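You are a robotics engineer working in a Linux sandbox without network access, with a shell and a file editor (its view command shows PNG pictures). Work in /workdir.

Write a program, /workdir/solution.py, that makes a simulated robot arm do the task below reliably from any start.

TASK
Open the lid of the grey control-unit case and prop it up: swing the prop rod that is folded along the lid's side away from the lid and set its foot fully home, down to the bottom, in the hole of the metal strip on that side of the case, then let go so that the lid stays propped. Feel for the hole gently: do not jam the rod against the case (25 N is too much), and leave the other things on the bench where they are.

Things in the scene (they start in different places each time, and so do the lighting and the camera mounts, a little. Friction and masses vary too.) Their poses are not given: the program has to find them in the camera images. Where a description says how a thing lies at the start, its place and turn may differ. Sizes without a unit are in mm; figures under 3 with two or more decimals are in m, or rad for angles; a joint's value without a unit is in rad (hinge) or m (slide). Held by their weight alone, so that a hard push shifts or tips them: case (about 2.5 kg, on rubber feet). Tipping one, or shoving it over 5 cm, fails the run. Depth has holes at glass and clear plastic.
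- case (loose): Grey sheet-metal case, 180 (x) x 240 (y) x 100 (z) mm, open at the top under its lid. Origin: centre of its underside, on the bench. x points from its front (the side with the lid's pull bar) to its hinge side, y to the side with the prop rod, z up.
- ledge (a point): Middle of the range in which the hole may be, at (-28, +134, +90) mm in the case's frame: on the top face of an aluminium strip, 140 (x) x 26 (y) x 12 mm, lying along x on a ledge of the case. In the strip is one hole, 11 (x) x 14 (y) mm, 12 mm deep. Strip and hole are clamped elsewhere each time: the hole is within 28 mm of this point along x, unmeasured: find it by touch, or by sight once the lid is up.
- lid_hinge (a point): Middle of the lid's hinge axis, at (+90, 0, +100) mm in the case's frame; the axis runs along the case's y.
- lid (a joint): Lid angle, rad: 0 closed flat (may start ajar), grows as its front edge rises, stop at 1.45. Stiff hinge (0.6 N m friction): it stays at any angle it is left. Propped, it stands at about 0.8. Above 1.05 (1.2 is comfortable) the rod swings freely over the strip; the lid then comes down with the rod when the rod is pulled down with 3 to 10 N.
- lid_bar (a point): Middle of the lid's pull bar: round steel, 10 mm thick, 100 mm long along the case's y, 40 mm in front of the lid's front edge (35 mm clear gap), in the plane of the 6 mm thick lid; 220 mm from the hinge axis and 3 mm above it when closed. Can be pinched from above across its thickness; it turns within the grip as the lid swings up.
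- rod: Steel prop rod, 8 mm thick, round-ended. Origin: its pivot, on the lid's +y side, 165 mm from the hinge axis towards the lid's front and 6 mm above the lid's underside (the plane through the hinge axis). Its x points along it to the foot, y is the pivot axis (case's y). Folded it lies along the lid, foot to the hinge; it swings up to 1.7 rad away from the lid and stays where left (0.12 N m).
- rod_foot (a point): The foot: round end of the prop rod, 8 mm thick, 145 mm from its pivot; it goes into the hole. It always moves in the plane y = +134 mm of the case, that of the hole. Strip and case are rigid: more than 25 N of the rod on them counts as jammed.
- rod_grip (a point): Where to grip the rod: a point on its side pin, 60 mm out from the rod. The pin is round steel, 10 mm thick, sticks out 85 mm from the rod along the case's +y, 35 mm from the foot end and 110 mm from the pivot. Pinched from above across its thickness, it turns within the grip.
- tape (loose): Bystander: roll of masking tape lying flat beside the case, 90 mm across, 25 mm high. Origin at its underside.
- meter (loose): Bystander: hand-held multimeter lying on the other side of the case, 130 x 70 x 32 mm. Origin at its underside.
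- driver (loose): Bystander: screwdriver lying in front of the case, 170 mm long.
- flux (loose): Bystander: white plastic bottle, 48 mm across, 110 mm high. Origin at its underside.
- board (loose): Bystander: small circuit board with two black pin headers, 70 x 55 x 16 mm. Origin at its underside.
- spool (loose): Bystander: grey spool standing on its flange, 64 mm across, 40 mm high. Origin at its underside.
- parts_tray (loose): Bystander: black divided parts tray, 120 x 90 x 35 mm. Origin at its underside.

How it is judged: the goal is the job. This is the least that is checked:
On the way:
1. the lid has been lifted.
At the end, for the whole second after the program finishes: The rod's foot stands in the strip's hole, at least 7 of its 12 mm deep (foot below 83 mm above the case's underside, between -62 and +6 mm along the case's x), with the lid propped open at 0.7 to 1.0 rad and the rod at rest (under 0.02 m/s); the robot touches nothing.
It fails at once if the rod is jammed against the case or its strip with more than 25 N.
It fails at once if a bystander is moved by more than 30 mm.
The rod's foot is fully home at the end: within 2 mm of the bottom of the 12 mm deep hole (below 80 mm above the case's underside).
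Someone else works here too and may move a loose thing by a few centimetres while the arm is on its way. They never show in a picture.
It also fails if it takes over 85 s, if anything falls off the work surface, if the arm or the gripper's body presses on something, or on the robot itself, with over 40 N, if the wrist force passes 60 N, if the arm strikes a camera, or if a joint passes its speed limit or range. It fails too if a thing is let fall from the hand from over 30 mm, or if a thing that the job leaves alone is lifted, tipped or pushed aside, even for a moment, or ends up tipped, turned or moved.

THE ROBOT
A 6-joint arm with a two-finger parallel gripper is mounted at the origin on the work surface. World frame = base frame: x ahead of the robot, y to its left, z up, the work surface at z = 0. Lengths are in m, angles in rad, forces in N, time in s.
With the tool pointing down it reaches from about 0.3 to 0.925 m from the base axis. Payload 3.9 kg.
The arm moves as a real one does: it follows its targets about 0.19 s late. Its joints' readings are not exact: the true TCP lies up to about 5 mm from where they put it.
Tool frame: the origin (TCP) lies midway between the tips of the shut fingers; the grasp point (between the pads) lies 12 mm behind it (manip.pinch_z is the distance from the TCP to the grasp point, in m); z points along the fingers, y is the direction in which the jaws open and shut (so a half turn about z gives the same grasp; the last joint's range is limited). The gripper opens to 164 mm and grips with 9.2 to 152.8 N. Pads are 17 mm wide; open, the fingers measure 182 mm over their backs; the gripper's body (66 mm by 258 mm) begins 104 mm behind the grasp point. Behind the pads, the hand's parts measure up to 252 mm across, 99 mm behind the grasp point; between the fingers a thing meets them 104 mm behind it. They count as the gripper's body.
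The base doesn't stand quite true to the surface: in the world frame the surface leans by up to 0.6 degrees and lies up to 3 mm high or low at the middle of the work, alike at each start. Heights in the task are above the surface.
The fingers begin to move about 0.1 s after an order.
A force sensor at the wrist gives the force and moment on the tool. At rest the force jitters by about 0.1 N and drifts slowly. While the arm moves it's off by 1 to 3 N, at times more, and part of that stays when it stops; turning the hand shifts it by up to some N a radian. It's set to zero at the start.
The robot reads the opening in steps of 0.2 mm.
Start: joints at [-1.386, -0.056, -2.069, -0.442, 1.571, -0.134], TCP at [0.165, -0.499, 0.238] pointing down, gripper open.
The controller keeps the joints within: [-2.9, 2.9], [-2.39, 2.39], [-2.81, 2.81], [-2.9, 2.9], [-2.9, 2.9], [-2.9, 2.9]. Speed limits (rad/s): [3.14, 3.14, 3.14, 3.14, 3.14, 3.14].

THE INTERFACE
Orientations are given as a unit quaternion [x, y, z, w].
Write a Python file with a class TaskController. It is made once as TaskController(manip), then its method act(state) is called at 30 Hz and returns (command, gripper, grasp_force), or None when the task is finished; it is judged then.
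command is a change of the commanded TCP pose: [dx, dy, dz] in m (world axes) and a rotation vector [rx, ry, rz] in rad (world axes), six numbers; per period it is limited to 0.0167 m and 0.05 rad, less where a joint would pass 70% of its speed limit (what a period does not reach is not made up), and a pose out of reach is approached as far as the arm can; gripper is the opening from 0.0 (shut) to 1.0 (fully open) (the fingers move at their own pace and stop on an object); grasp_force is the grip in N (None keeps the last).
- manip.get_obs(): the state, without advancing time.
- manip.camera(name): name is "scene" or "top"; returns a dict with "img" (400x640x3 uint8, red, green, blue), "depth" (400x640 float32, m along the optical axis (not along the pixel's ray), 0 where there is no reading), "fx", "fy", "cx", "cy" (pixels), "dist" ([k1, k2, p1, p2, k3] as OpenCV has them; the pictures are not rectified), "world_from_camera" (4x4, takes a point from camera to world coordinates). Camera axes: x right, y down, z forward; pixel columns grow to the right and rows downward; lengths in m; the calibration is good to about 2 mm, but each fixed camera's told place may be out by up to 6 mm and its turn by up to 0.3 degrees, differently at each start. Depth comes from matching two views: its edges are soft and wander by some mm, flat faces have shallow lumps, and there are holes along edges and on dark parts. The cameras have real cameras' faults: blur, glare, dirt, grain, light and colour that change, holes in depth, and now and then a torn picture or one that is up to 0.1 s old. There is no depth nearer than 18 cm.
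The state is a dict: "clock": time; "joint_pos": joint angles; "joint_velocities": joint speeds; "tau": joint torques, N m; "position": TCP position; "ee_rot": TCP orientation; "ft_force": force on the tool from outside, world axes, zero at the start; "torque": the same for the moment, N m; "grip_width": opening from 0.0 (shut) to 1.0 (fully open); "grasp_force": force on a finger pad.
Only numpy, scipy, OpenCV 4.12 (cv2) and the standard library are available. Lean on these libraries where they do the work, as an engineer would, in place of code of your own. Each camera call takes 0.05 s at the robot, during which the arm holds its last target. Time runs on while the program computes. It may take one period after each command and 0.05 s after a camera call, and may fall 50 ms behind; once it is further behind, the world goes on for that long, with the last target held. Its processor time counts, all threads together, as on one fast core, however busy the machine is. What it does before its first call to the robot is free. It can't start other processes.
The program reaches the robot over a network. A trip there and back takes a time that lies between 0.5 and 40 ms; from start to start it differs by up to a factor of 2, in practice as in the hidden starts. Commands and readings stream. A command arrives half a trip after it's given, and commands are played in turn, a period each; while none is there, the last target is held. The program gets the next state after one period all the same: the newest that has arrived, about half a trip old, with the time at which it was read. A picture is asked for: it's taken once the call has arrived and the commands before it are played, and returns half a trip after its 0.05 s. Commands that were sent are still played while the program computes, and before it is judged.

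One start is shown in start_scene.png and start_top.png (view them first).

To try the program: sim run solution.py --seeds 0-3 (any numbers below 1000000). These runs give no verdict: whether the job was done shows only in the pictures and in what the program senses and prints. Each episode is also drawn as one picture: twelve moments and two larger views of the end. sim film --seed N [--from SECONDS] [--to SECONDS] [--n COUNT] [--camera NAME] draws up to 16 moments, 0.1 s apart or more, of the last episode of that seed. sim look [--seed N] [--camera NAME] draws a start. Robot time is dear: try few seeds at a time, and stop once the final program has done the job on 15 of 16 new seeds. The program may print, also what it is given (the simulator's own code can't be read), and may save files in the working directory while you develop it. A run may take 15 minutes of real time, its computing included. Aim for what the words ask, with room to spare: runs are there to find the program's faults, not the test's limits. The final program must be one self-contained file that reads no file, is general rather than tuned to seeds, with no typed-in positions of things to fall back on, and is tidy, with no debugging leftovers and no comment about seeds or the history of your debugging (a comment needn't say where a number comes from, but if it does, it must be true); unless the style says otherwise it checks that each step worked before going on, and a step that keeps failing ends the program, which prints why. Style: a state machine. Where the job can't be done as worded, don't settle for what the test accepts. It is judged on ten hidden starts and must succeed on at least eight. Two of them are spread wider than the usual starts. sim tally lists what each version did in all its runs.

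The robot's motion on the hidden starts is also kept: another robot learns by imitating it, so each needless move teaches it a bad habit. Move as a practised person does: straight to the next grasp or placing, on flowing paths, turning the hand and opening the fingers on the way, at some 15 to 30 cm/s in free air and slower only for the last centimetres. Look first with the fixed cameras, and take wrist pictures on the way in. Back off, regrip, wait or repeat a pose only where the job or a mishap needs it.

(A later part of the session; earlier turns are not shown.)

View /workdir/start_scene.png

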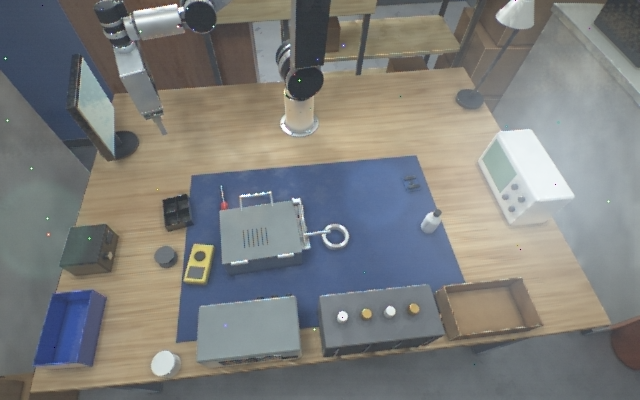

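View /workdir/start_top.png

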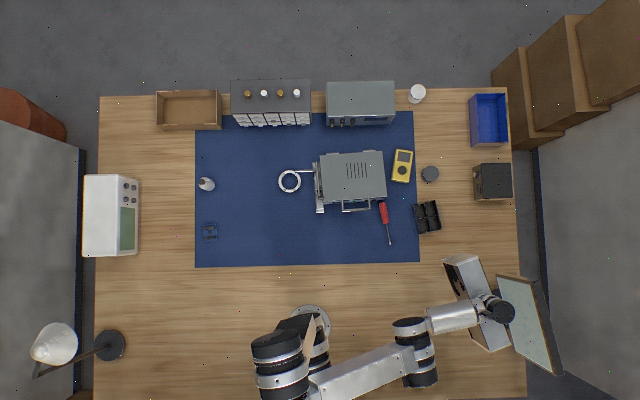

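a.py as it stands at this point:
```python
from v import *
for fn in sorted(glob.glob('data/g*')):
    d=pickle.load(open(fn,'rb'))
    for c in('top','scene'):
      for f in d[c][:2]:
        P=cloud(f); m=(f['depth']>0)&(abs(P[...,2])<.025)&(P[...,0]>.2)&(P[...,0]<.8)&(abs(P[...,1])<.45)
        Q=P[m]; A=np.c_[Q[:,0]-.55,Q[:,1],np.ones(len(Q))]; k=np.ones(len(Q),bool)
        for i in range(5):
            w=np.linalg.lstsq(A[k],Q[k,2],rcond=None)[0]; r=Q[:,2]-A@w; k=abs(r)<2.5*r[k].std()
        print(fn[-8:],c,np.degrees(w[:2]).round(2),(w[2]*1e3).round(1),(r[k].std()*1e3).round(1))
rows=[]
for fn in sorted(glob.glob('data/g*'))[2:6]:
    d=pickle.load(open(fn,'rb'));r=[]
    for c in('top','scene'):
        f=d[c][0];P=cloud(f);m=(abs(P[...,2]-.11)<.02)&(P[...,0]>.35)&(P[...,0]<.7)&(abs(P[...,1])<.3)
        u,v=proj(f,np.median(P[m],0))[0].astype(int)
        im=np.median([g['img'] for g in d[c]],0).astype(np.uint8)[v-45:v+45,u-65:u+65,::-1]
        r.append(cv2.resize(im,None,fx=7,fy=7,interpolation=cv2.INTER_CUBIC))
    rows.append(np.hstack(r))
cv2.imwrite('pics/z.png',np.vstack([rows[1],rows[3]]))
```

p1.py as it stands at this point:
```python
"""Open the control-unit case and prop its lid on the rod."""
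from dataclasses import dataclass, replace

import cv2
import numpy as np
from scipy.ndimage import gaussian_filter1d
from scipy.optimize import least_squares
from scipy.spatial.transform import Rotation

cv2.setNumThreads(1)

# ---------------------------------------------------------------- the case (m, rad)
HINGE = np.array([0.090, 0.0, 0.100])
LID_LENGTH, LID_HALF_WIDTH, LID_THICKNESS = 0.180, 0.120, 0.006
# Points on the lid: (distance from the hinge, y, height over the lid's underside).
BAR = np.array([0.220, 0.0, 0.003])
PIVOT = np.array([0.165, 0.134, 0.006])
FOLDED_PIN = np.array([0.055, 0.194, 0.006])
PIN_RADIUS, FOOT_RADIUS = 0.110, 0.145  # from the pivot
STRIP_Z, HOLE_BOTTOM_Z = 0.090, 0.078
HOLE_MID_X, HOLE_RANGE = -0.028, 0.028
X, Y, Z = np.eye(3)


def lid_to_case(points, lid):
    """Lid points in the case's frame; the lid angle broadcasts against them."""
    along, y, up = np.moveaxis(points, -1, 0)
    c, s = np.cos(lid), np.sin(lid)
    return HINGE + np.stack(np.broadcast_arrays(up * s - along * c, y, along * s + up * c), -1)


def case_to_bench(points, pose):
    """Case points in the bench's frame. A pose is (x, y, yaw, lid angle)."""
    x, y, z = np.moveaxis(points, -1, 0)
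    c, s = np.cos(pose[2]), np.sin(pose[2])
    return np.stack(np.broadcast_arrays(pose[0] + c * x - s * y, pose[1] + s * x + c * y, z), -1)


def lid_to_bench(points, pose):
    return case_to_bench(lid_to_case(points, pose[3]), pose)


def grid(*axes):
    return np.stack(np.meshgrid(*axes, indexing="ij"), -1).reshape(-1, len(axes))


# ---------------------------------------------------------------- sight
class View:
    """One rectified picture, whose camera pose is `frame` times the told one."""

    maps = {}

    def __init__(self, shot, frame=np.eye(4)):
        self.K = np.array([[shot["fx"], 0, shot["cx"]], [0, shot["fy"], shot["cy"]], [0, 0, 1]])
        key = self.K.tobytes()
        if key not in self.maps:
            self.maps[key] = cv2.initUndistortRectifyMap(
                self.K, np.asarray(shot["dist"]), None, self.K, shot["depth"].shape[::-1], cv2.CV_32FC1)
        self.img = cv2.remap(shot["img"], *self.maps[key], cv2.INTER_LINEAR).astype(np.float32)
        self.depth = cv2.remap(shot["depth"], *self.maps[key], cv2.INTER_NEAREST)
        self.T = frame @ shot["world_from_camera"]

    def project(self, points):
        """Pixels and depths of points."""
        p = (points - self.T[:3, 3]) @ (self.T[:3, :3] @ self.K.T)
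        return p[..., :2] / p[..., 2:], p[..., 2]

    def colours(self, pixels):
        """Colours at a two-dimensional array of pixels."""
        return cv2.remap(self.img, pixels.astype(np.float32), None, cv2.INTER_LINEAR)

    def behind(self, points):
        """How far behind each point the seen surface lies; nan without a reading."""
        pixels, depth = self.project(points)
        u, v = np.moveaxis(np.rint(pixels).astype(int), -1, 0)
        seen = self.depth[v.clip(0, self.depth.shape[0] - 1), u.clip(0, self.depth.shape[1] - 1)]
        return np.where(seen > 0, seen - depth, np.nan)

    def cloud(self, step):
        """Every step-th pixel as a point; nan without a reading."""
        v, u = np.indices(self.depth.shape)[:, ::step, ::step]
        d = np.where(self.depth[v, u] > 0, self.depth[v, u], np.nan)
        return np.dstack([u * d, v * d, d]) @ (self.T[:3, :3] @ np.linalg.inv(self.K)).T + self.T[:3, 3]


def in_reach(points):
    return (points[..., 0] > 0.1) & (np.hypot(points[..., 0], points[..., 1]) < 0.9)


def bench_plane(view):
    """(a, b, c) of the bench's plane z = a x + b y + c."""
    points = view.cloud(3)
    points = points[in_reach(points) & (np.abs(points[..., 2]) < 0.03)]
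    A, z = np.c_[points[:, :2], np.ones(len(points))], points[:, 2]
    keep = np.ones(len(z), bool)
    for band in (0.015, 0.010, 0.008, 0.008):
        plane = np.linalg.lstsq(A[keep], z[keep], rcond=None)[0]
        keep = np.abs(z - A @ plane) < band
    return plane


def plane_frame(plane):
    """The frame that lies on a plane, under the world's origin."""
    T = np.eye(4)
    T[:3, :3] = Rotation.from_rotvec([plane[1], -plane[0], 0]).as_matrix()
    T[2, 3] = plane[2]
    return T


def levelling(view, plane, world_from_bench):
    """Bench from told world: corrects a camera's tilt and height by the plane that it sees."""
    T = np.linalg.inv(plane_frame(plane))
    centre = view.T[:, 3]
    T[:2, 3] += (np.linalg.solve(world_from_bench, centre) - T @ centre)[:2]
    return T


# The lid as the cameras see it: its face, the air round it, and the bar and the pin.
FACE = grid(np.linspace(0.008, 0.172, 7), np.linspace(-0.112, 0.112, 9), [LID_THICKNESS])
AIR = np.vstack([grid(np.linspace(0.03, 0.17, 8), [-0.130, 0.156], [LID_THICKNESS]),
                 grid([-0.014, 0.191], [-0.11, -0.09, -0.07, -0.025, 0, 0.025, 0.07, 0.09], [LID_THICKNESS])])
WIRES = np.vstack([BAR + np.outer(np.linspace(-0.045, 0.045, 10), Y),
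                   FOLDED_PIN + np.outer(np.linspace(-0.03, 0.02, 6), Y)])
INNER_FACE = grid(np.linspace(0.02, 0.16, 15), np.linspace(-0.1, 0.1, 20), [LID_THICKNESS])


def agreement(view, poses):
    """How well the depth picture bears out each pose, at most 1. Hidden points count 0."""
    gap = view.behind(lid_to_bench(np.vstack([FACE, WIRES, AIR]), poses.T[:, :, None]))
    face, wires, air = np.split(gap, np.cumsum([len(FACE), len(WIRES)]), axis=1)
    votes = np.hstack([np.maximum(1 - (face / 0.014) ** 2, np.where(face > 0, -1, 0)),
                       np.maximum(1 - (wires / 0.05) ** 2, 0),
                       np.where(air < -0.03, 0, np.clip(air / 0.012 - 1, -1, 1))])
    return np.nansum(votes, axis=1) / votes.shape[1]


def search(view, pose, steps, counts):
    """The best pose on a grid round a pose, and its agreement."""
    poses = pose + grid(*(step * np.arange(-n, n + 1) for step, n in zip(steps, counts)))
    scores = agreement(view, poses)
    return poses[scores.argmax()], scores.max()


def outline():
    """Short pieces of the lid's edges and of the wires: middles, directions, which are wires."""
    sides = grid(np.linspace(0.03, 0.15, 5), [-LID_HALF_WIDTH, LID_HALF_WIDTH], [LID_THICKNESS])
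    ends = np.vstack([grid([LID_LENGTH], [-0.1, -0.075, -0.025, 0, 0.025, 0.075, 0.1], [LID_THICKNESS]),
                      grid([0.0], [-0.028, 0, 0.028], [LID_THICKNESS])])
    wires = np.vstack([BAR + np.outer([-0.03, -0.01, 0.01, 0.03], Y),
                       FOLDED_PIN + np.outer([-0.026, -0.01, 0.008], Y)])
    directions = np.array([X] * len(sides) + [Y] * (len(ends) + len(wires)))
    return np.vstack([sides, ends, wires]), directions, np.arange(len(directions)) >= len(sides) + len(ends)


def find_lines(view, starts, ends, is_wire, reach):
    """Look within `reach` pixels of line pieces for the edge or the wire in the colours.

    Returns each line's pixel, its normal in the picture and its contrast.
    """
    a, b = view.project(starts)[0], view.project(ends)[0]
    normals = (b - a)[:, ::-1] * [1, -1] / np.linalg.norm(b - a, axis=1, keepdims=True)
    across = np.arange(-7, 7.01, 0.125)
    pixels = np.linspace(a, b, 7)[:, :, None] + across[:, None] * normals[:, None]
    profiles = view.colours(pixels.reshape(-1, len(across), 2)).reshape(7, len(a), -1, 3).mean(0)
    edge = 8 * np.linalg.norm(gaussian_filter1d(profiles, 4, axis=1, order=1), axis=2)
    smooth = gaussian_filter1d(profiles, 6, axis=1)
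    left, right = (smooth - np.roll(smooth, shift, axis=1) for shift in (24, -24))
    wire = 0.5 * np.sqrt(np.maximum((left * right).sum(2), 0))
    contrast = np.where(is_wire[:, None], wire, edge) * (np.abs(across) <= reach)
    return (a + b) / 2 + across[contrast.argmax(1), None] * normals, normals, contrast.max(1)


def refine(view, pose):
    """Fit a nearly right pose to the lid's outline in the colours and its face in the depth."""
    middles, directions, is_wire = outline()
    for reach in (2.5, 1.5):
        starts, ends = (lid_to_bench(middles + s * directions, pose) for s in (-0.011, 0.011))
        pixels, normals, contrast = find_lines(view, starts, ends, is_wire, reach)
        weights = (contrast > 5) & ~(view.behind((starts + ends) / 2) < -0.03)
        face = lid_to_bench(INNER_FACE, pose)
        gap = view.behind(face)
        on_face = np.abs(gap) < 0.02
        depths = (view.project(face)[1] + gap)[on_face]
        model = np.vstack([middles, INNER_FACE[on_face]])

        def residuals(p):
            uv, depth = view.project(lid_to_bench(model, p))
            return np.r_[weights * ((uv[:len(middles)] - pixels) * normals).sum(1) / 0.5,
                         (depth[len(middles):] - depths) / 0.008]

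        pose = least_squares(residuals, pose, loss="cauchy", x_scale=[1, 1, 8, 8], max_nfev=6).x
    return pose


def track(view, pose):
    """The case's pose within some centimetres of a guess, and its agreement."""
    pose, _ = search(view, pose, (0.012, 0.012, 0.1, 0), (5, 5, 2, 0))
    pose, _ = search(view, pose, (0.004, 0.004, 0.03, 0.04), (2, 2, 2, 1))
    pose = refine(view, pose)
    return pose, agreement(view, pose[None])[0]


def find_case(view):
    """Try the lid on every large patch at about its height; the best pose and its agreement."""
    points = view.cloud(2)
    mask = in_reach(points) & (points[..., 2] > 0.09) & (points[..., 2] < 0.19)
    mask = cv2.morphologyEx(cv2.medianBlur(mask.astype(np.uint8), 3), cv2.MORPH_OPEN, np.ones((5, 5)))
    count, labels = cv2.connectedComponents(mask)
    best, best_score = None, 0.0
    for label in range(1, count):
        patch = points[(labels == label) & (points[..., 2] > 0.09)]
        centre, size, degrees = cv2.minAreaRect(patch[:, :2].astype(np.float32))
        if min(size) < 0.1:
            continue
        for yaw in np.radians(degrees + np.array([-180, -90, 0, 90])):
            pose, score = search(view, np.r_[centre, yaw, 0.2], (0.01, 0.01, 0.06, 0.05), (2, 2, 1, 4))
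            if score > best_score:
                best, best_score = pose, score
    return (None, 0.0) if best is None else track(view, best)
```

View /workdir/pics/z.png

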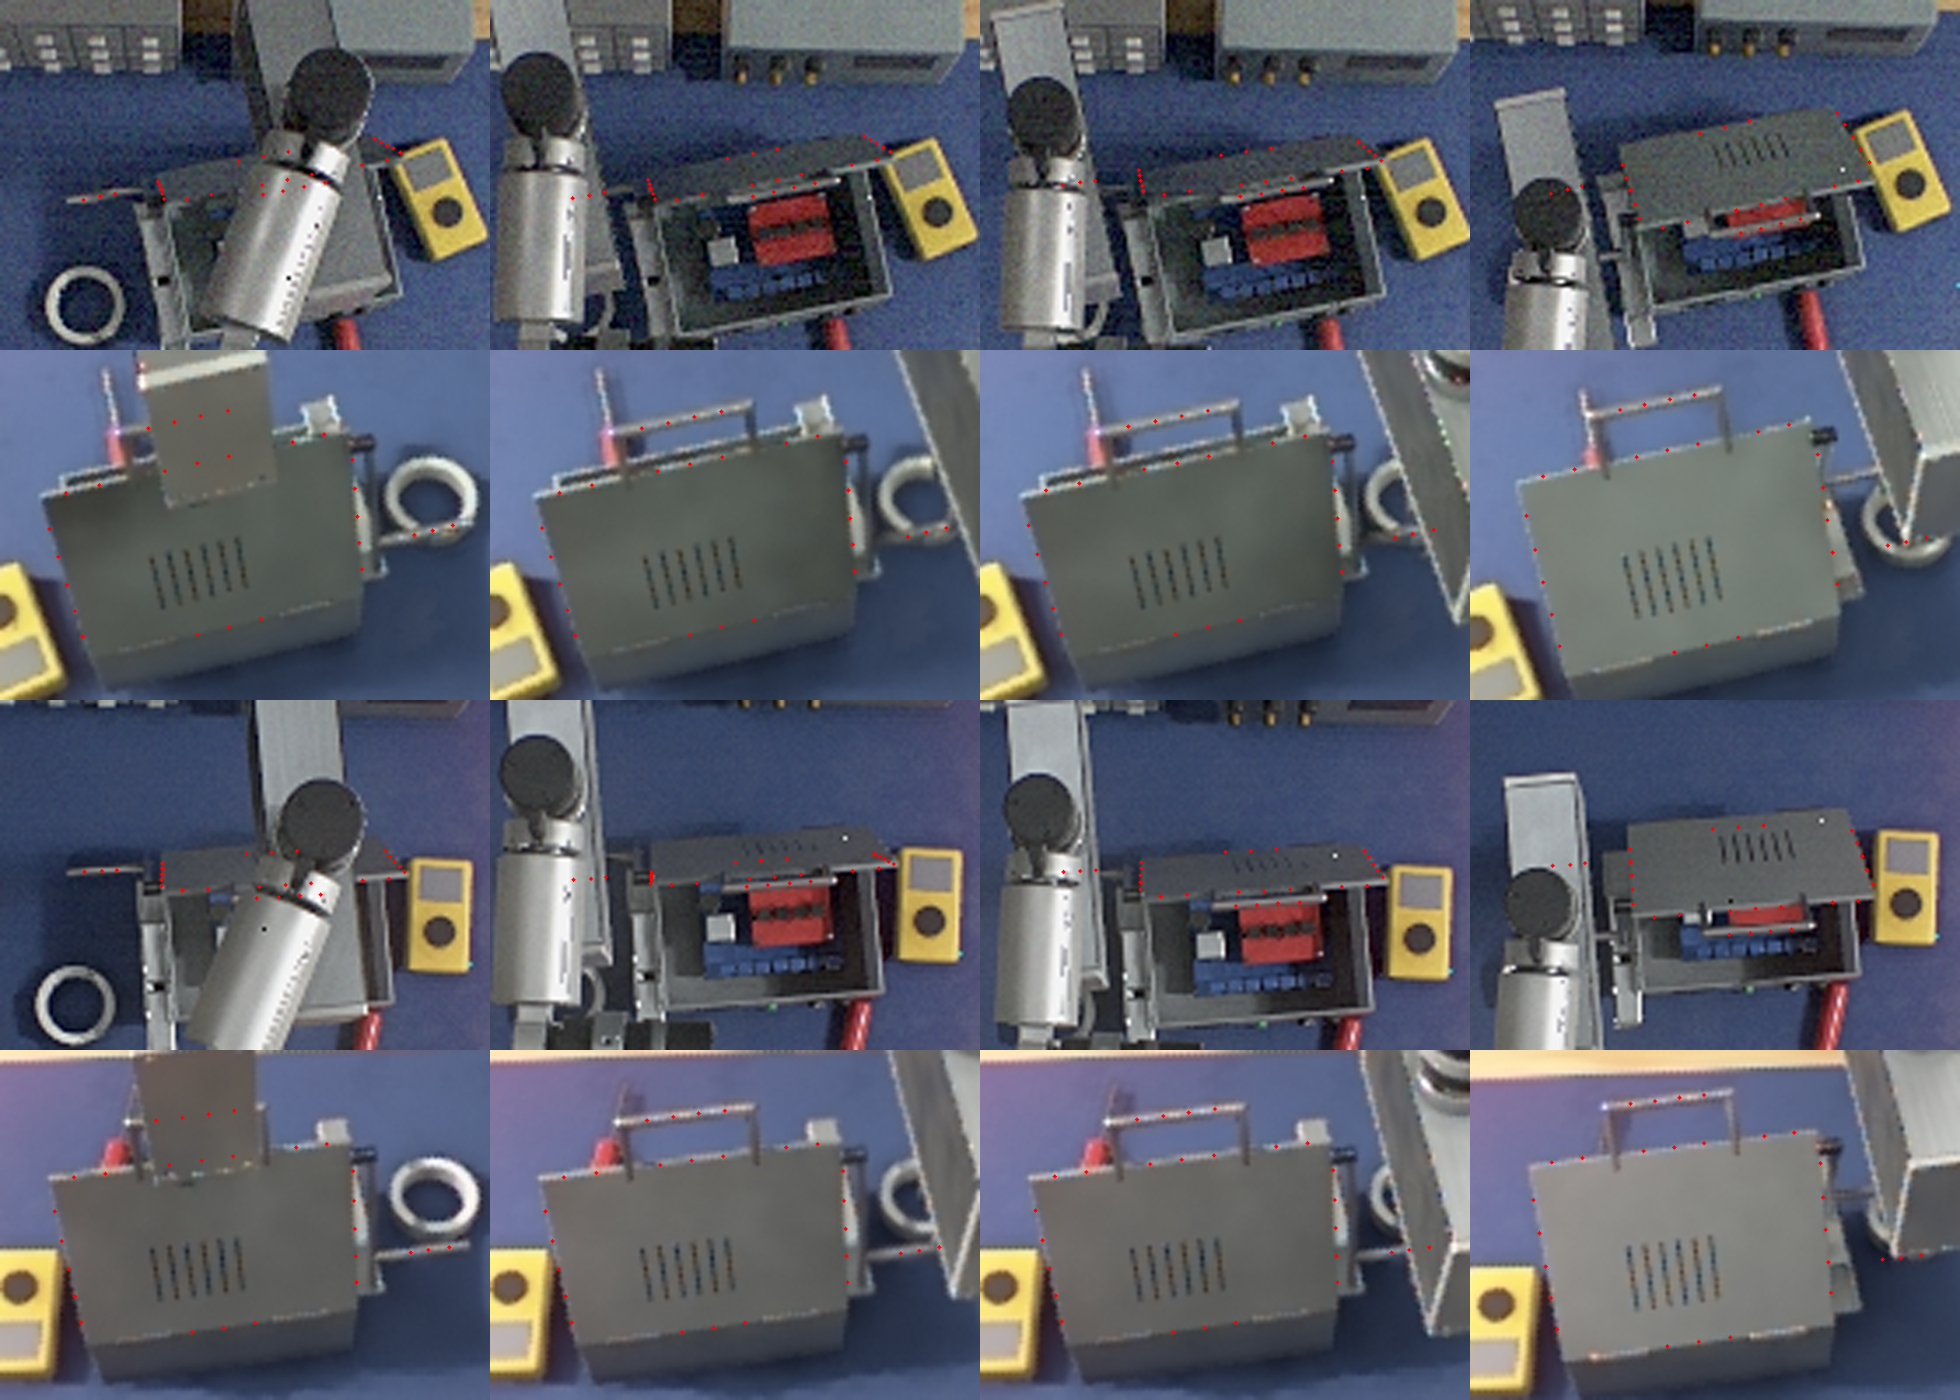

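```bash
cd /workdir; cat > p2.py <<'E'


def find_hole(view, pose):
    """The dark spot on the strip as a bench point, or None if it can't be seen."""
    step = 0.0005
    xs = HOLE_MID_X + step * np.arange(-110, 111)
    ys = PIVOT[1] + step * np.arange(-20, 21)
    points = case_to_bench(grid(xs, ys, [STRIP_Z]), pose).reshape(len(xs), len(ys), 3)
    grey = cv2.blur(view.colours(view.project(points)[0]).mean(2), (21, 17))
    flanks = np.roll(grey, 24, axis=0), np.roll(grey, -24, axis=0)
    darkness = 1 - grey / (np.minimum(*flanks) + 1)
    hidden = cv2.blur((view.behind(points) < -0.04).astype(np.float32), (21, 49)) > 0.25
    allowed = (np.abs(xs - HOLE_MID_X) < HOLE_RANGE + 0.006)[:, None] & (np.abs(ys - PIVOT[1]) < 0.005)
    darkness *= allowed & ~hidden
    i, j = np.unravel_index(darkness.argmax(), darkness.shape)
    if darkness[i, j] < 0.25:
        return None
    near = slice(i - 20, i + 21)
    weights = np.maximum(0.7 * min(f[i, j] for f in flanks) + 0.3 * grey[i, j] - grey[near, j], 0)
    return np.average(points[near, j], axis=0, weights=weights)


# ---------------------------------------------------------------- motion
DT = 1 / 30
FULL_OPENING = 0.164
BAR_OPENING, PIN_OPENING = 0.036, 0.044
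GRIP_FORCE, CLOSING_FORCE = 15.0, 9.2
GRIP_DEPTH = 0.003  # how far past the grasp point a wire is taken
HOVER = 0.038  # height over a grasp of the last look at the case
FREE_SPEED, LID_SPEED, ROD_SPEED, NEAR_SPEED = 0.28, 0.18, 0.15, 0.05
ACCELERATION = 0.6
LID_OPEN, LID_CLEAR = 1.2, 1.08
SEAT_FORCE, FEEL_FORCE = 8.0, 5.0  # of the foot, on top of what moves the lid
MAX_TRIES = 3
TIME_LIMIT = 78.0


def bezier(*points):
    return BPoly(np.array(points)[:, None], [0, 1])


def paced(curve, speed, start_speed=0.0, end_speed=0.0, acceleration=ACCELERATION):
    """The curve's parameter, from 0 to 1, at each period of a move along it."""
    u = np.linspace(0, 1, 400)
    lengths = np.linalg.norm(np.diff(curve(u), axis=0), axis=1) + 1e-9
    s = np.cumsum(lengths) - lengths / 2
    v = np.sqrt(np.minimum(start_speed ** 2 + 2 * acceleration * s,
                           end_speed ** 2 + 2 * acceleration * (lengths.sum() - s)))
    times = np.r_[0, np.cumsum(lengths / np.minimum(v, speed))]
    return np.interp(np.linspace(0, times[-1], int(times[-1] / DT) + 2)[1:], times, u)


def beyond(force, band):
    """The part of a force outside a dead band."""
    return force - np.clip(force, -band, band)


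class Give:
    """Admittance: turns a force into the step that yields to it. The spring part offsets the arm's lag."""

    def __init__(self, gain):
        self.gain, self.last = gain, None

    def __call__(self, force):
        change = 0.0 if self.last is None else force - self.last
        self.last = force
        return self.gain * (force * DT + 0.1 * change)


class Failure(Exception):
    """The job can't go on."""


class TaskController:
    """A state machine. Each state yields one command a period and returns the next state."""

    def __init__(self, manip):
        self.manip = manip
        self.steps = self.run()
        self.state = None
        self.forces = deque(maxlen=12)
        self.mishaps = Counter()
        self.target = self.attitude = None  # the commanded TCP pose
        self.opening, self.grip = FULL_OPENING, CLOSING_FORCE
        self.force_zero = np.zeros(3)
        self.bench = np.eye(4)  # world from bench
        self.frames = {}  # per camera: bench from told world
        self.pose = None  # of the case on the bench
        self.yaw_bias = 0.0  # of the scene camera against both cameras' mean
        self.tcp_offset = -(manip.pinch_z + GRIP_DEPTH) * Z  # from a held wire to the TCP as read
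        self.rod = 0.0  # the rod's angle from the lid
        self.holes = []  # sightings of the hole, on the bench
        self.drag = None  # the pull that it takes to bring the lid down
        self.sweeps = None  # the ends of the strokes left in the search by touch

    def act(self, state):
        self.state = state
        self.forces.append(np.array(state["ft_force"]))
        return next(self.steps, None)

    def run(self):
        self.target = np.array(self.state["position"])
        self.attitude = Rotation.from_quat(self.state["ee_rot"])
        state = self.survey
        try:
            while state:
                state = yield from state()
        except Failure as why:
            print(f"Stopped in {state.__name__}: {why}.")
            if self.opening < BAR_OPENING:
                yield from self.let_go(BAR_OPENING)
                yield from self.rise()

    def retry(self, state, why):
        self.mishaps[why] += 1
        if self.mishaps[why] >= MAX_TRIES:
            raise Failure(f"{why}, {MAX_TRIES} times")
        print(f"Trying again: {why}.")
        return state

    # ------------------------------------------------------------ states
    def survey(self):
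        """Find the bench and the case with both cameras, and bring the cameras into line."""
        shots = {name: self.manip.camera(name) for name in ("top", "scene")}
        views = {name: View(shot) for name, shot in shots.items()}
        planes = {name: bench_plane(view) for name, view in views.items()}
        self.bench = plane_frame(np.mean(list(planes.values()), axis=0))
        for name, view in views.items():
            self.frames[name] = levelling(view, planes[name], self.bench)
            view.T = self.frames[name] @ view.T
        top, score = find_case(views["top"])
        if score < MIN_AGREEMENT:
            return self.retry(self.survey, "the top camera does not show the case")
        scene, score = track(views["scene"], top)
        if score < MIN_AGREEMENT or np.any(np.abs(scene - top) > (0.02, 0.02, 0.05, 0.05)):
            return self.retry(self.survey, "the cameras disagree about the case")
        self.pose = (top + scene) / 2
        self.yaw_bias = scene[2] - self.pose[2]
        self.frames["top"][:2, 3] += (self.pose - top)[:2]
        self.frames["scene"][:2, 3] += (self.pose - scene)[:2]
        self.opening = BAR_OPENING
        yield self.command(self.aim())
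        return self.take_bar

    def take_bar(self):
        if not (yield from self.take(self.bar, BAR_OPENING, self.way_in)):
            return self.retry(self.take_bar, "the pull bar was missed")
        # The hand has centred itself on the bar, which ties the arm's readings to the pictures.
        self.tcp_offset[0] += (self.hand() - self.bar())[0]
        return self.lift_lid

    def lift_lid(self):
        """Carry the bar round the hinge, yielding across its path."""
        start = self.pose[3]
        offset, give = self.aim() - self.bar(), Give(0.0008)

        def arc(u):
            return lid_to_case(BAR, start + (LID_OPEN - start) * u)

        for u in paced(arc, LID_SPEED, acceleration=0.35):
            spoke = (self.hand() - HINGE) * (X + Z)
            spoke /= np.linalg.norm(spoke)
            force = self.force()
            if not self.holding() or np.linalg.norm(force) > 30:
                self.pose[3] = np.arctan2(spoke[2], -spoke[0])
                yield self.command(self.hand())
                break
            offset += give(spoke * beyond(force @ spoke, 1.0) + Y * beyond(force[1], 1.0))
            yield self.command(arc(u) + offset)
        else:
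            self.pose[3] = LID_OPEN
        yield from self.arrive(0.005)
        return self.leave_bar

    def leave_bar(self):
        self.opening = BAR_OPENING
        yield self.command(self.aim())
        self.look_for_hole()
        self.look()
        yield from self.let_go(BAR_OPENING)
        if self.pose[3] < LID_CLEAR:
            self.holes.clear()
            yield from self.rise()
            return self.retry(self.take_bar, "the lid did not come up")
        return self.take_pin

    def take_pin(self):
        way = self.way_round_lid if self.aim()[1] < PIVOT[1] else self.way_in
        if not (yield from self.take(self.pin, PIN_OPENING, way)):
            return self.retry(self.take_pin, "the rod's pin was missed")
        over_strip = foot_from_pin(self.hand())[2] > STRIP_Z + 0.004
        return self.swing_rod if self.rod == 0 or over_strip else self.seat_foot

    def swing_rod(self):
        """Swing the foot to just over the hole; the lid comes down late in the move."""
        lid, x = self.pose[3], on_rod(self.pose[3], self.rod, FOOT_RADIUS)[0]
        goal = np.array([self.hole_x(), 0, STRIP_Z + 0.004])
        last_lid = linkage(goal + FOOT_BALL * Z, FOOT_RADIUS)[0]
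        offset, give = self.aim() - self.pin(), Give(0.0006)

        def path(u):
            lids = lid + (last_lid - lid) * u ** 3
            reach = goal[0] + (x - goal[0]) * (1 - u) ** 2 - lid_to_case(PIVOT, lids)[..., 0]
            return on_rod(lids, np.arccos(reach / FOOT_RADIUS) - lids, PIN_RADIUS) + PIN_OUT * Y

        for u in paced(path, ROD_SPEED, end_speed=0.008, acceleration=0.2):
            if not self.holding() or np.linalg.norm(self.force()) > 20:
                return (yield from self.regrip("the rod did not swing freely"))
            offset[1] += give(beyond(self.force()[1], 1.0))
            yield self.command(path(u) + offset * (Y + (1 - u) * (X + Z)))
        return self.seat_foot

    def seat_foot(self):
        """Lower the foot, letting the hole's rim guide it, until something bears it."""
        give, heights = Give(0.001), deque(maxlen=12)
        while len(heights) < heights.maxlen or heights[0] - heights[-1] > 0.0003 or load < 0.7 * SEAT_FORCE:
            if not self.holding() or self.foot()[2] < HOLE_BOTTOM_Z - 0.012:
                return (yield from self.regrip("the pin slipped in the fingers"))
            if self.drag is None and len(heights) == 8:
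                self.drag = np.clip(self.rod_forces(8)[0], 2.0, 10.0)
            heights.append(self.foot()[2])
            load = yield from self.press(give, SEAT_FORCE)
        if self.foot()[2] > STRIP_Z - 0.006:
            return self.feel_for_hole
        if self.seen_foot_height() > HOLE_BOTTOM_Z + HOME_TOLERANCE:
            return self.retry(self.feel_for_hole, "the foot stopped short of the bottom")
        return self.leave_pin

    def feel_for_hole(self):
        """Slide the foot lightly along the strip, in widening strokes, until it sinks."""
        x, _, level = self.foot()
        if not self.sweeps:
            ends = HOLE_MID_X + (HOLE_RANGE + 0.008) * np.array([-1, 1])
            self.sweeps = deque([x - 0.008, x + 0.009, *ends] if self.holes else ends)
        give = Give(0.001)
        while self.sweeps:
            way = np.sign(self.sweeps[0] - self.foot()[0])
            while way * (self.sweeps[0] - self.foot()[0]) > 0:
                if not self.holding():
                    return (yield from self.regrip("the pin slipped in the fingers"))
                if self.foot()[2] < level - 0.003:
                    return self.seat_foot
                yield from self.press(give, FEEL_FORCE, slide=0.012 * way)
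            self.sweeps.popleft()
        return self.retry(self.seat_foot, "no hole was felt along the strip")

    def leave_pin(self):
        """Ease off, let go, draw back, and see that the lid stays propped."""
        self.note_linkage()
        yield self.command((self.aim() + self.hand()) / 2)
        yield from self.let_go(BAR_OPENING)
        yield from self.rise()
        x = on_rod(self.pose[3], self.rod, FOOT_RADIUS)[0]
        self.look()
        if foot_height(self.pose[3], x) > HOLE_BOTTOM_Z + HOME_TOLERANCE + 0.001 or self.pose[3] < 0.7:
            return self.retry(self.take_pin, "the rod did not stay home")
        print(f"The lid is propped at {self.pose[3]:.2f} rad.")
        return None

    # ------------------------------------------------------------ moves that the states share
    def take(self, place, opening, way):
        """Reach for a wire from above and pinch it. Backs off and returns False on a miss."""
        self.opening = opening
        for _ in range(5):
            yield from self.move(way(place() + HOVER * Z), FREE_SPEED, end_speed=NEAR_SPEED)
            self.look()
            if np.linalg.norm(place() + HOVER * Z - self.aim()) < 0.006:
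                break
            way = self.way_in
        else:
            raise Failure("the case does not keep still")
        if (yield from self.descend(place())) and (yield from self.pinch()):
            return True
        yield from self.let_go(opening)
        yield from self.rise()
        return False

    def way_in(self, goal):
        start = self.aim()
        return bezier(start, goal + 0.15 * np.linalg.norm(goal - start) * Z, goal)

    def way_round_lid(self, goal):
        """Up off the bar, over the lid's corner and down beside the rod."""
        start = self.aim()
        corner = np.r_[goal[:2], start[2]]
        return bezier(start, start + 0.05 * Z, corner + 0.06 * Z, corner + 0.01 * Y, goal)

    def move(self, curve, speed, end_speed=0.0):
        """Follow a curve, turning the jaws into line with the case's x on the way."""
        start = self.attitude
        turns = [(Rotation.from_matrix(self.axes() @ np.c_[s * Y, s * X, -Z]) * start.inv()).as_rotvec()
                 for s in (1, -1)]
        turn = min(turns, key=np.linalg.norm)
        for u in paced(curve, speed, end_speed=end_speed):
            yield self.command(curve(u), Rotation.from_rotvec(turn * u * (2 - u)) * start)

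    def descend(self, goal):
        """Lower the open fingers round a wire; False if they meet something."""
        start = self.aim()
        curve = bezier(start, np.r_[goal[:2], start[2] - 0.008], goal)
        self.force_zero = np.median(self.forces, axis=0)
        for u in paced(curve, NEAR_SPEED, start_speed=NEAR_SPEED):
            if np.linalg.norm(self.force()) > 7:
                clear = self.hand() + 0.01 * Z
                for _ in range(2):
                    yield self.command(clear)
                return False
            yield self.command(curve(u))
        return True

    def pinch(self):
        """Shut the fingers softly while the hand centres itself; True if they hold a wire."""
        self.opening, self.grip = 0.028, CLOSING_FORCE
        yield self.command(self.aim())
        self.look()
        if self.pose[3] > LID_CLEAR and self.rod == 0:
            self.look_for_hole()
        yield from self.arrive(0.001)
        self.force_zero = np.median(list(self.forces)[-5:], axis=0)
        give, steady = Give(0.0012), 0
        for _ in range(90):
            push = self.force()[0]
            if abs(push) < 4:
                self.opening = max(self.opening - 0.05 * DT, 0.0)
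            steady = steady + 1 if self.holding() and abs(push) < 3 else 0
            if steady == 3 or self.width() < 0.005:
                break
            yield self.command(self.aim() + X * give(beyond(push, 1.0)))
        self.opening, self.grip = 0.0, GRIP_FORCE
        return self.holding()

    def press(self, give, force, slide=0.0):
        """One period of bearing down on the foot, which slides only while borne. Returns its load."""
        along, across = self.rod_forces()
        load = max(along - 8.0, 0.0) if self.drag is None else along - self.drag
        step = give(np.array([beyond(across, 2.0), beyond(self.force()[1], 1.5), max(load, 0.0) - force]))
        step[0] += slide * DT * np.clip(2 * load / force - 0.7, 0, 1)
        yield self.command(pin_from_foot(foot_from_pin(self.aim()) + step))
        return load

    def regrip(self, why):
        self.note_linkage()
        yield self.command(self.hand())
        yield from self.let_go(PIN_OPENING)
        yield from self.rise()
        return self.retry(self.take_pin, why)

    def let_go(self, opening):
        self.opening = opening
        for _ in range(30):
            if self.width() > 0.02:
                break
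            yield self.command(self.aim())

    def rise(self):
        yield from self.move(bezier(self.aim(), self.aim() + HOVER * Z), FREE_SPEED)
        yield from self.arrive(0.005)

    def arrive(self, tolerance):
        """Let the arm catch up with its target."""
        for _ in range(15):
            yield self.command(self.aim())
            if np.linalg.norm(self.hand() - self.aim()) < tolerance:
                break

    def command(self, point, attitude=None):
        """The command that sends the held point to a point of the case's frame."""
        step = limited(self.origin() + self.axes() @ (point + self.tcp_offset) - self.target, 0.015)
        turn = np.zeros(3) if attitude is None else limited((attitude * self.attitude.inv()).as_rotvec(), 0.04)
        self.target = self.target + step
        self.attitude = Rotation.from_rotvec(turn) * self.attitude
        return np.r_[step, turn], self.opening / FULL_OPENING, self.grip

    # ------------------------------------------------------------ senses, in the case's frame
    def view(self, name):
        return View(self.manip.camera(name), self.frames[name])

    def look(self):
        """Bring the case's pose and the lid's angle up to date."""
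        for _ in range(5):
            pose, score = track(self.view("scene"), self.pose, self.rod == 0)
            if score >= MIN_AGREEMENT:
                break
        else:
            raise Failure("the case is lost from sight")
        pose[2] -= self.yaw_bias
        if np.linalg.norm((pose - self.pose)[:2]) > 0.005 or abs(pose[2] - self.pose[2]) > 0.025:
            self.holes.clear()
        else:
            pose[2] = self.pose[2]  # known better than one picture tells
        self.pose = pose

    def look_for_hole(self):
        hole = find_hole(self.view("top"), self.pose)
        if hole is not None:
            self.holes.append(hole)

    def hole_x(self):
        """Where the hole was seen; unseen, the end of its range from which to feel for it."""
        if not self.holes:
            return HOLE_MID_X + HOLE_RANGE
        xs = (np.array(self.holes)[:, :2] - self.pose[:2]) @ [np.cos(self.pose[2]), np.sin(self.pose[2])]
        return xs[np.abs(xs - xs[-1]) < 0.003].mean()

    def seen_foot_height(self):
        """The foot's height as the lid's angle in a new picture gives it."""
        self.note_linkage()
        self.look()
        return foot_height(self.pose[3], self.foot()[0])

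    def note_linkage(self):
        self.pose[3], self.rod = linkage(self.hand(), PIN_RADIUS)

    def origin(self):
        return (self.bench @ np.r_[self.pose[:2], 0, 1])[:3]

    def axes(self):
        return self.bench[:3, :3] @ Rotation.from_rotvec(self.pose[2] * Z).as_matrix()

    def aim(self):
        """The commanded place of the held point."""
        return (self.target - self.origin()) @ self.axes() - self.tcp_offset

    def hand(self):
        """The measured place of the held point."""
        return (self.state["position"] - self.origin()) @ self.axes() - self.tcp_offset

    def bar(self):
        return lid_to_case(BAR, self.pose[3])

    def pin(self):
        return on_rod(self.pose[3], self.rod, PIN_RADIUS) + PIN_OUT * Y

    def foot(self):
        return foot_from_pin(self.hand())

    def force(self, periods=1):
        return (np.median(list(self.forces)[-periods:], axis=0) - self.force_zero) @ self.axes()

    def rod_forces(self, periods=1):
        """The force on the hand up along the rod, and across it towards the hinge."""
        slope = sum(linkage(self.hand(), PIN_RADIUS))
        fx, _, fz = self.force(periods)
        return fz * np.sin(slope) - fx * np.cos(slope), fx * np.sin(slope) + fz * np.cos(slope)

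    def width(self):
        return self.state["grip_width"] * FULL_OPENING

    def holding(self):
        return 0.007 < self.width() < 0.012 and self.state["grasp_force"] > 3
E
python3 - <<'E'
s=open('p1.py').read()
s=s.replace("from dataclasses import dataclass, replace","from collections import Counter, deque").replace("from scipy.ndimage","from scipy.interpolate import BPoly\nfrom scipy.ndimage")
s=s.replace("PIN_RADIUS, FOOT_RADIUS = 0.110, 0.145  # from the pivot\n","""PIN_OUT = 0.060  # from the rod to where its pin is gripped
FOOT_BALL = 0.004  # radius of the rod's round end
PIN_RADIUS, FOOT_RADIUS = 0.110, 0.145 - FOOT_BALL  # from the pivot to the pin and to that end's centre
""")
s=s.replace('''def grid(''','''def on_rod(lid, rod, radius):
    """The point of the rod at a radius from its pivot, in the case's frame."""
    slope = lid + rod
    return lid_to_case(PIVOT, lid) + radius * np.stack([np.cos(slope), 0 * slope, -np.sin(slope)], -1)


def linkage(point, radius):
    """The lid's and the rod's angles that bring the rod's point at a radius to a case point."""
    x, _, z = point - HINGE
    span, arm, skew = np.hypot(x, z), np.hypot(PIVOT[0], PIVOT[2]), np.arctan2(PIVOT[2], PIVOT[0])
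    at_hinge, at_pivot = np.arccos(np.clip([(arm ** 2 + span ** 2 - radius ** 2) / (2 * arm * span),
                                            (arm ** 2 + radius ** 2 - span ** 2) / (2 * arm * radius)], -1, 1))
    return np.arctan2(z, -x) + at_hinge - skew, at_pivot + skew


def foot_from_pin(pin):
    """The foot's lowest point for a place of the pin, at the pin's y."""
    x, _, z = on_rod(*linkage(pin, PIN_RADIUS), FOOT_RADIUS)
    return np.array([x, pin[1], z - FOOT_BALL])


def pin_from_foot(foot):
    x, _, z = on_rod(*linkage(foot + FOOT_BALL * Z, FOOT_RADIUS), PIN_RADIUS)
    return np.array([x, foot[1], z])


def foot_height(lid, x):
    """The height of the foot's lowest point when it hangs at x under the lid."""
    pivot = lid_to_case(PIVOT, lid)
    return pivot[2] - np.sqrt(FOOT_RADIUS ** 2 - (x - pivot[0]) ** 2) - FOOT_BALL


def grid(''')
s=s.replace("\n\n\ndef agreement","\nMIN_AGREEMENT = 0.5\n\n\ndef agreement")
s=s.replace("def outline():","def outline(folded):").replace("FOLDED_PIN + np.outer([-0.026, -0.01, 0.008], Y)","FOLDED_PIN + np.outer([-0.026, -0.01, 0.008] if folded else [], Y)")
s=s.replace("def refine(view, pose):","def refine(view, pose, folded):").replace("= outline()","= outline(folded)").replace("def track(view, pose):","def track(view, pose, folded=True):").replace("= refine(view, pose)","= refine(view, pose, folded)")
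s+=open('p2.py').read().replace("MAX_TRIES = 3\n","HOME_TOLERANCE = 0.0025  # of the foot's height as seen\nMAX_TRIES = 3\n")
open('solution.py','w').write(s)
E
cat > dbg_tail.py <<'E'

import pickle,time
_T=TaskController
class _M:
    def __init__(s,m,o): s.m=m;s.o=o;s.pinch_z=m.pinch_z
    def camera(s,c):
        f=s.m.camera(c);s.o.shots.append((s.o.tag,c,f,None if s.o.pose is None else s.o.pose.copy()));return f
class TaskController(_T):
    def __init__(s,m):
        s.log=[];s.shots=[];s.tag='';s.pk=0;super().__init__(_M(m,s));np.set_printoptions(precision=1,suppress=True)
    def look(s):
        p=s.pose.copy();super().look();print('   look %.1f'%s.state['clock'],(s.pose-p)*1e3,'lid %.3f'%s.pose[3])
    def look_for_hole(s):
        n=len(s.holes);super().look_for_hole();print('   hole',s.holes[-1]*1e3 if len(s.holes)>n else None,'%.1f'%(s.hole_x()*1e3))
    def seen_foot_height(s,*a):
        e=(s.foot()[0]-s.hole_x())*1e3;h=super().seen_foot_height(*a);print('   SEEN %.1f'%(h*1e3),'foot',s.foot()*1e3,'aimerr %.1f drag %.1f'%(e,s.drag),'off',s.tcp_offset*1e3);return h
    def act(s,st):
        o=super().act(st)
        g=s.steps.gi_yieldfrom;t=g.__name__ if g else 'done'
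        s.pk=max(s.pk,np.linalg.norm(st['ft_force']))
        if t!=s.tag: print('%.1f'%st['clock'],t,'(prev peak %.1f)'%s.pk);s.pk=0
        s.tag=t;s.log.append(dict(st,cmd=s.target.copy(),tag=t))
        if o is None:
            fn='/workdir/data/r%d.pkl'%(time.time()*1000);print(fn,s.pose*1e3)
            pickle.dump(dict(log=s.log,shots=s.shots,pose=s.pose,W=s.bench,L=s.frames),open(fn,'wb'))
        return o
E
cat solution.py dbg_tail.py > dbg.py; sim run dbg.py --seeds 0-3
```

```text
seed 0: stopped at 0.10 s: the program stopped with an error, or used up its computing time (0.1 s)
  peaks (forces smoothed over 0.04 s; joint_speed as a share of its limit): {'wrist_N': 0.04, 'joint_speed': 0.0}
  printed:
    Traceback (most recent call last):
      File "/workdir/dbg.py", line 724, in act
        o=super().act(st)
      File "/workdir/dbg.py", line 355, in act
        return next(self.steps, None)
      File "/workdir/dbg.py", line 363, in run
        state = yield from state()
                ^^^^^^^^^^^^^^^^^^
      File "/workdir/dbg.py", line 398, in survey
        yield self.command(self.aim())
              ~~~~~~~~~~~~^^^^^^^^^^^^
      File "/workdir/dbg.py", line 624, in command
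        step = limited(self.origin() + self.axes() @ (point + self.tcp_offset) - self.target, 0.015)
               ^^^^^^^
    NameError: name 'limited' is not defined
seed 1: stopped at 0.10 s: the program stopped with an error, or used up its computing time (0.1 s)
  peaks (forces smoothed over 0.04 s; joint_speed as a share of its limit): {'wrist_N': 0.04, 'joint_speed': 0.0}
  printed:
    Traceback (most recent call last):
      File "/workdir/dbg.py", line 724, in act
        o=super().act(st)
      File "/workdir/dbg.py", line 355, in act
        return next(self.steps, None)
      File "/workdir/dbg.py", line 363, in run
        state = yield from state()
                ^^^^^^^^^^^^^^^^^^
      File "/workdir/dbg.py", line 398, in survey
        yield self.command(self.aim())
              ~~~~~~~~~~~~^^^^^^^^^^^^
      File "/workdir/dbg.py", line 624, in command
        step = limited(self.origin() + self.axes() @ (point + self.tcp_offset) - self.target, 0.015)
               ^^^^^^^
    NameError: name 'limited' is not defined
seed 2: stopped at 0.10 s: the program stopped with an error, or used up its computing time (0.1 s)
  peaks (forces smoothed over 0.04 s; joint_speed as a share of its limit): {'wrist_N': 0.04, 'joint_speed': 0.0}
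  printed:
    Traceback (most recent call last):
      File "/workdir/dbg.py", line 724, in act
        o=super().act(st)
      File "/workdir/dbg.py", line 355, in act
        return next(self.steps, None)
      File "/workdir/dbg.py", line 363, in run
        state = yield from state()
                ^^^^^^^^^^^^^^^^^^
      File "/workdir/dbg.py", line 398, in survey
        yield self.command(self.aim())
              ~~~~~~~~~~~~^^^^^^^^^^^^
      File "/workdir/dbg.py", line 624, in command
        step = limited(self.origin() + self.axes() @ (point + self.tcp_offset) - self.target, 0.015)
               ^^^^^^^
    NameError: name 'limited' is not defined
seed 3: stopped at 0.10 s: the program stopped with an error, or used up its computing time (0.1 s)
  peaks (forces smoothed over 0.04 s; joint_speed as a share of its limit): {'wrist_N': 0.04, 'joint_speed': 0.0}
  printed:
    Traceback (most recent call last):
      File "/workdir/dbg.py", line 724, in act
        o=super().act(st)
      File "/workdir/dbg.py", line 355, in act
        return next(self.steps, None)
      File "/workdir/dbg.py", line 363, in run
        state = yield from state()
                ^^^^^^^^^^^^^^^^^^
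      File "/workdir/dbg.py", line 398, in survey
        yield self.command(self.aim())
              ~~~~~~~~~~~~^^^^^^^^^^^^
      File "/workdir/dbg.py", line 624, in command
        step = limited(self.origin() + self.axes() @ (point + self.tcp_offset) - self.target, 0.015)
               ^^^^^^^
    NameError: name 'limited' is not defined
4 run
```

```bash
cd /workdir; python3 - <<'E'
s=open('solution.py').read()
if 'def limited' not in s:
    s=s.replace('''def beyond(''','''def limited(vector, length):
    return vector * length / max(np.linalg.norm(vector), length)


def beyond(''')
    s=s.replace('''        along, across = self.rod_forces()
''','''        if self.state["clock"] > TIME_LIMIT:
            raise Failure("time ran out before the foot was home")
        along, across = self.rod_forces()
''')
open('solution.py','w').write(s)
E
cat solution.py dbg_tail.py > dbg.py; sim run dbg.py --seeds 0-1
```

```text
seed 0: ran (17.05 s, 0.08 s of it while the program computed)
  peaks (forces smoothed over 0.04 s; joint_speed as a share of its limit): {'wrist_N': 12.32, 'joint_speed': 0.29}
  printed:
    0.0 survey (prev peak 0.0)
    0.2 take_bar (prev peak 0.0)
       look 2.4 [ 0.2 -2.6  0.   3.3] lid 0.132
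       look 3.3 [ 0.1  0.1  0.  -0.9] lid 0.131
    4.1 lift_lid (prev peak 12.2)
    6.0 leave_bar (prev peak 11.6)
       hole None 0.0
       look 6.0 [ -1.8   1.6   0.  -12.1] lid 1.188
    6.2 take_pin (prev peak 5.7)
       look 7.8 [-1.1 -0.5  0.  -8.5] lid 1.179
       look 8.6 [-0.4 -4.6  0.   0. ] lid 1.179
       hole None 0.0
    9.4 swing_rod (prev peak 4.5)
    10.6 seat_foot (prev peak 6.9)
    12.1 feel_for_hole (prev peak 11.7)
    13.2 seat_foot (prev peak 12.3)
       look 14.8 [ 0.3  3.4  0.  26.7] lid 0.797
       SEEN 78.3 foot [ -3.6 195.   75.7] aimerr -3.6 drag 4.3 off [  0.7  -0.  -14.5]
    14.8 leave_pin (prev peak 11.7)
       look 15.7 [ 0.2 -0.3  0.  22. ] lid 0.792
    The lid is propped at 0.79 rad.
    15.7 done (prev peak 11.7)
    /workdir/data/r1799215718826.pkl [ 551.5 -110.   -94.5  792.2]
seed 1: ran (20.37 s, 0.07 s of it while the program computed)
  peaks (forces smoothed over 0.04 s; joint_speed as a share of its limit): {'wrist_N': 12.96, 'joint_speed': 0.23}
  printed:
    0.0 survey (prev peak 0.0)
    0.2 take_bar (prev peak 0.1)
       look 2.9 [ 0.4 -0.1  0.  -1. ] lid 0.058
       look 3.8 [ 0.1  0.5  0.  -8.1] lid 0.050
    4.6 lift_lid (prev peak 11.5)
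    6.6 leave_bar (prev peak 11.5)
       hole None 0.0
       look 6.6 [ -1.3  -2.7   0.  -31.6] lid 1.168
    6.8 take_pin (prev peak 5.3)
       look 8.4 [-0.6  0.6  0.  13.1] lid 1.182
       look 9.3 [ 0.1  0.5  0.  -5.4] lid 1.176
       hole None 0.0
    10.1 swing_rod (prev peak 4.0)
    11.3 seat_foot (prev peak 6.9)
    12.8 feel_for_hole (prev peak 11.8)
    16.4 seat_foot (prev peak 12.6)
       look 18.1 [-1.7  0.8  0.  19.8] lid 0.795
       SEEN 77.3 foot [-31.6 192.   75.1] aimerr -33.5 drag 4.1 off [  0.6  -0.  -14.5]
    18.1 leave_pin (prev peak 12.9)
       look 19.0 [ 0.3  0.2  0.  12.6] lid 0.788
    The lid is propped at 0.79 rad.
    19.0 done (prev peak 13.2)
    /workdir/data/r1799215722510.pkl [622.7  56.6 233.9 788.4]
seed 0 drawn, picture: /workdir/pics/film_14_0.png
seed 1 drawn, picture: /workdir/pics/film_14_1.png
2 run
```

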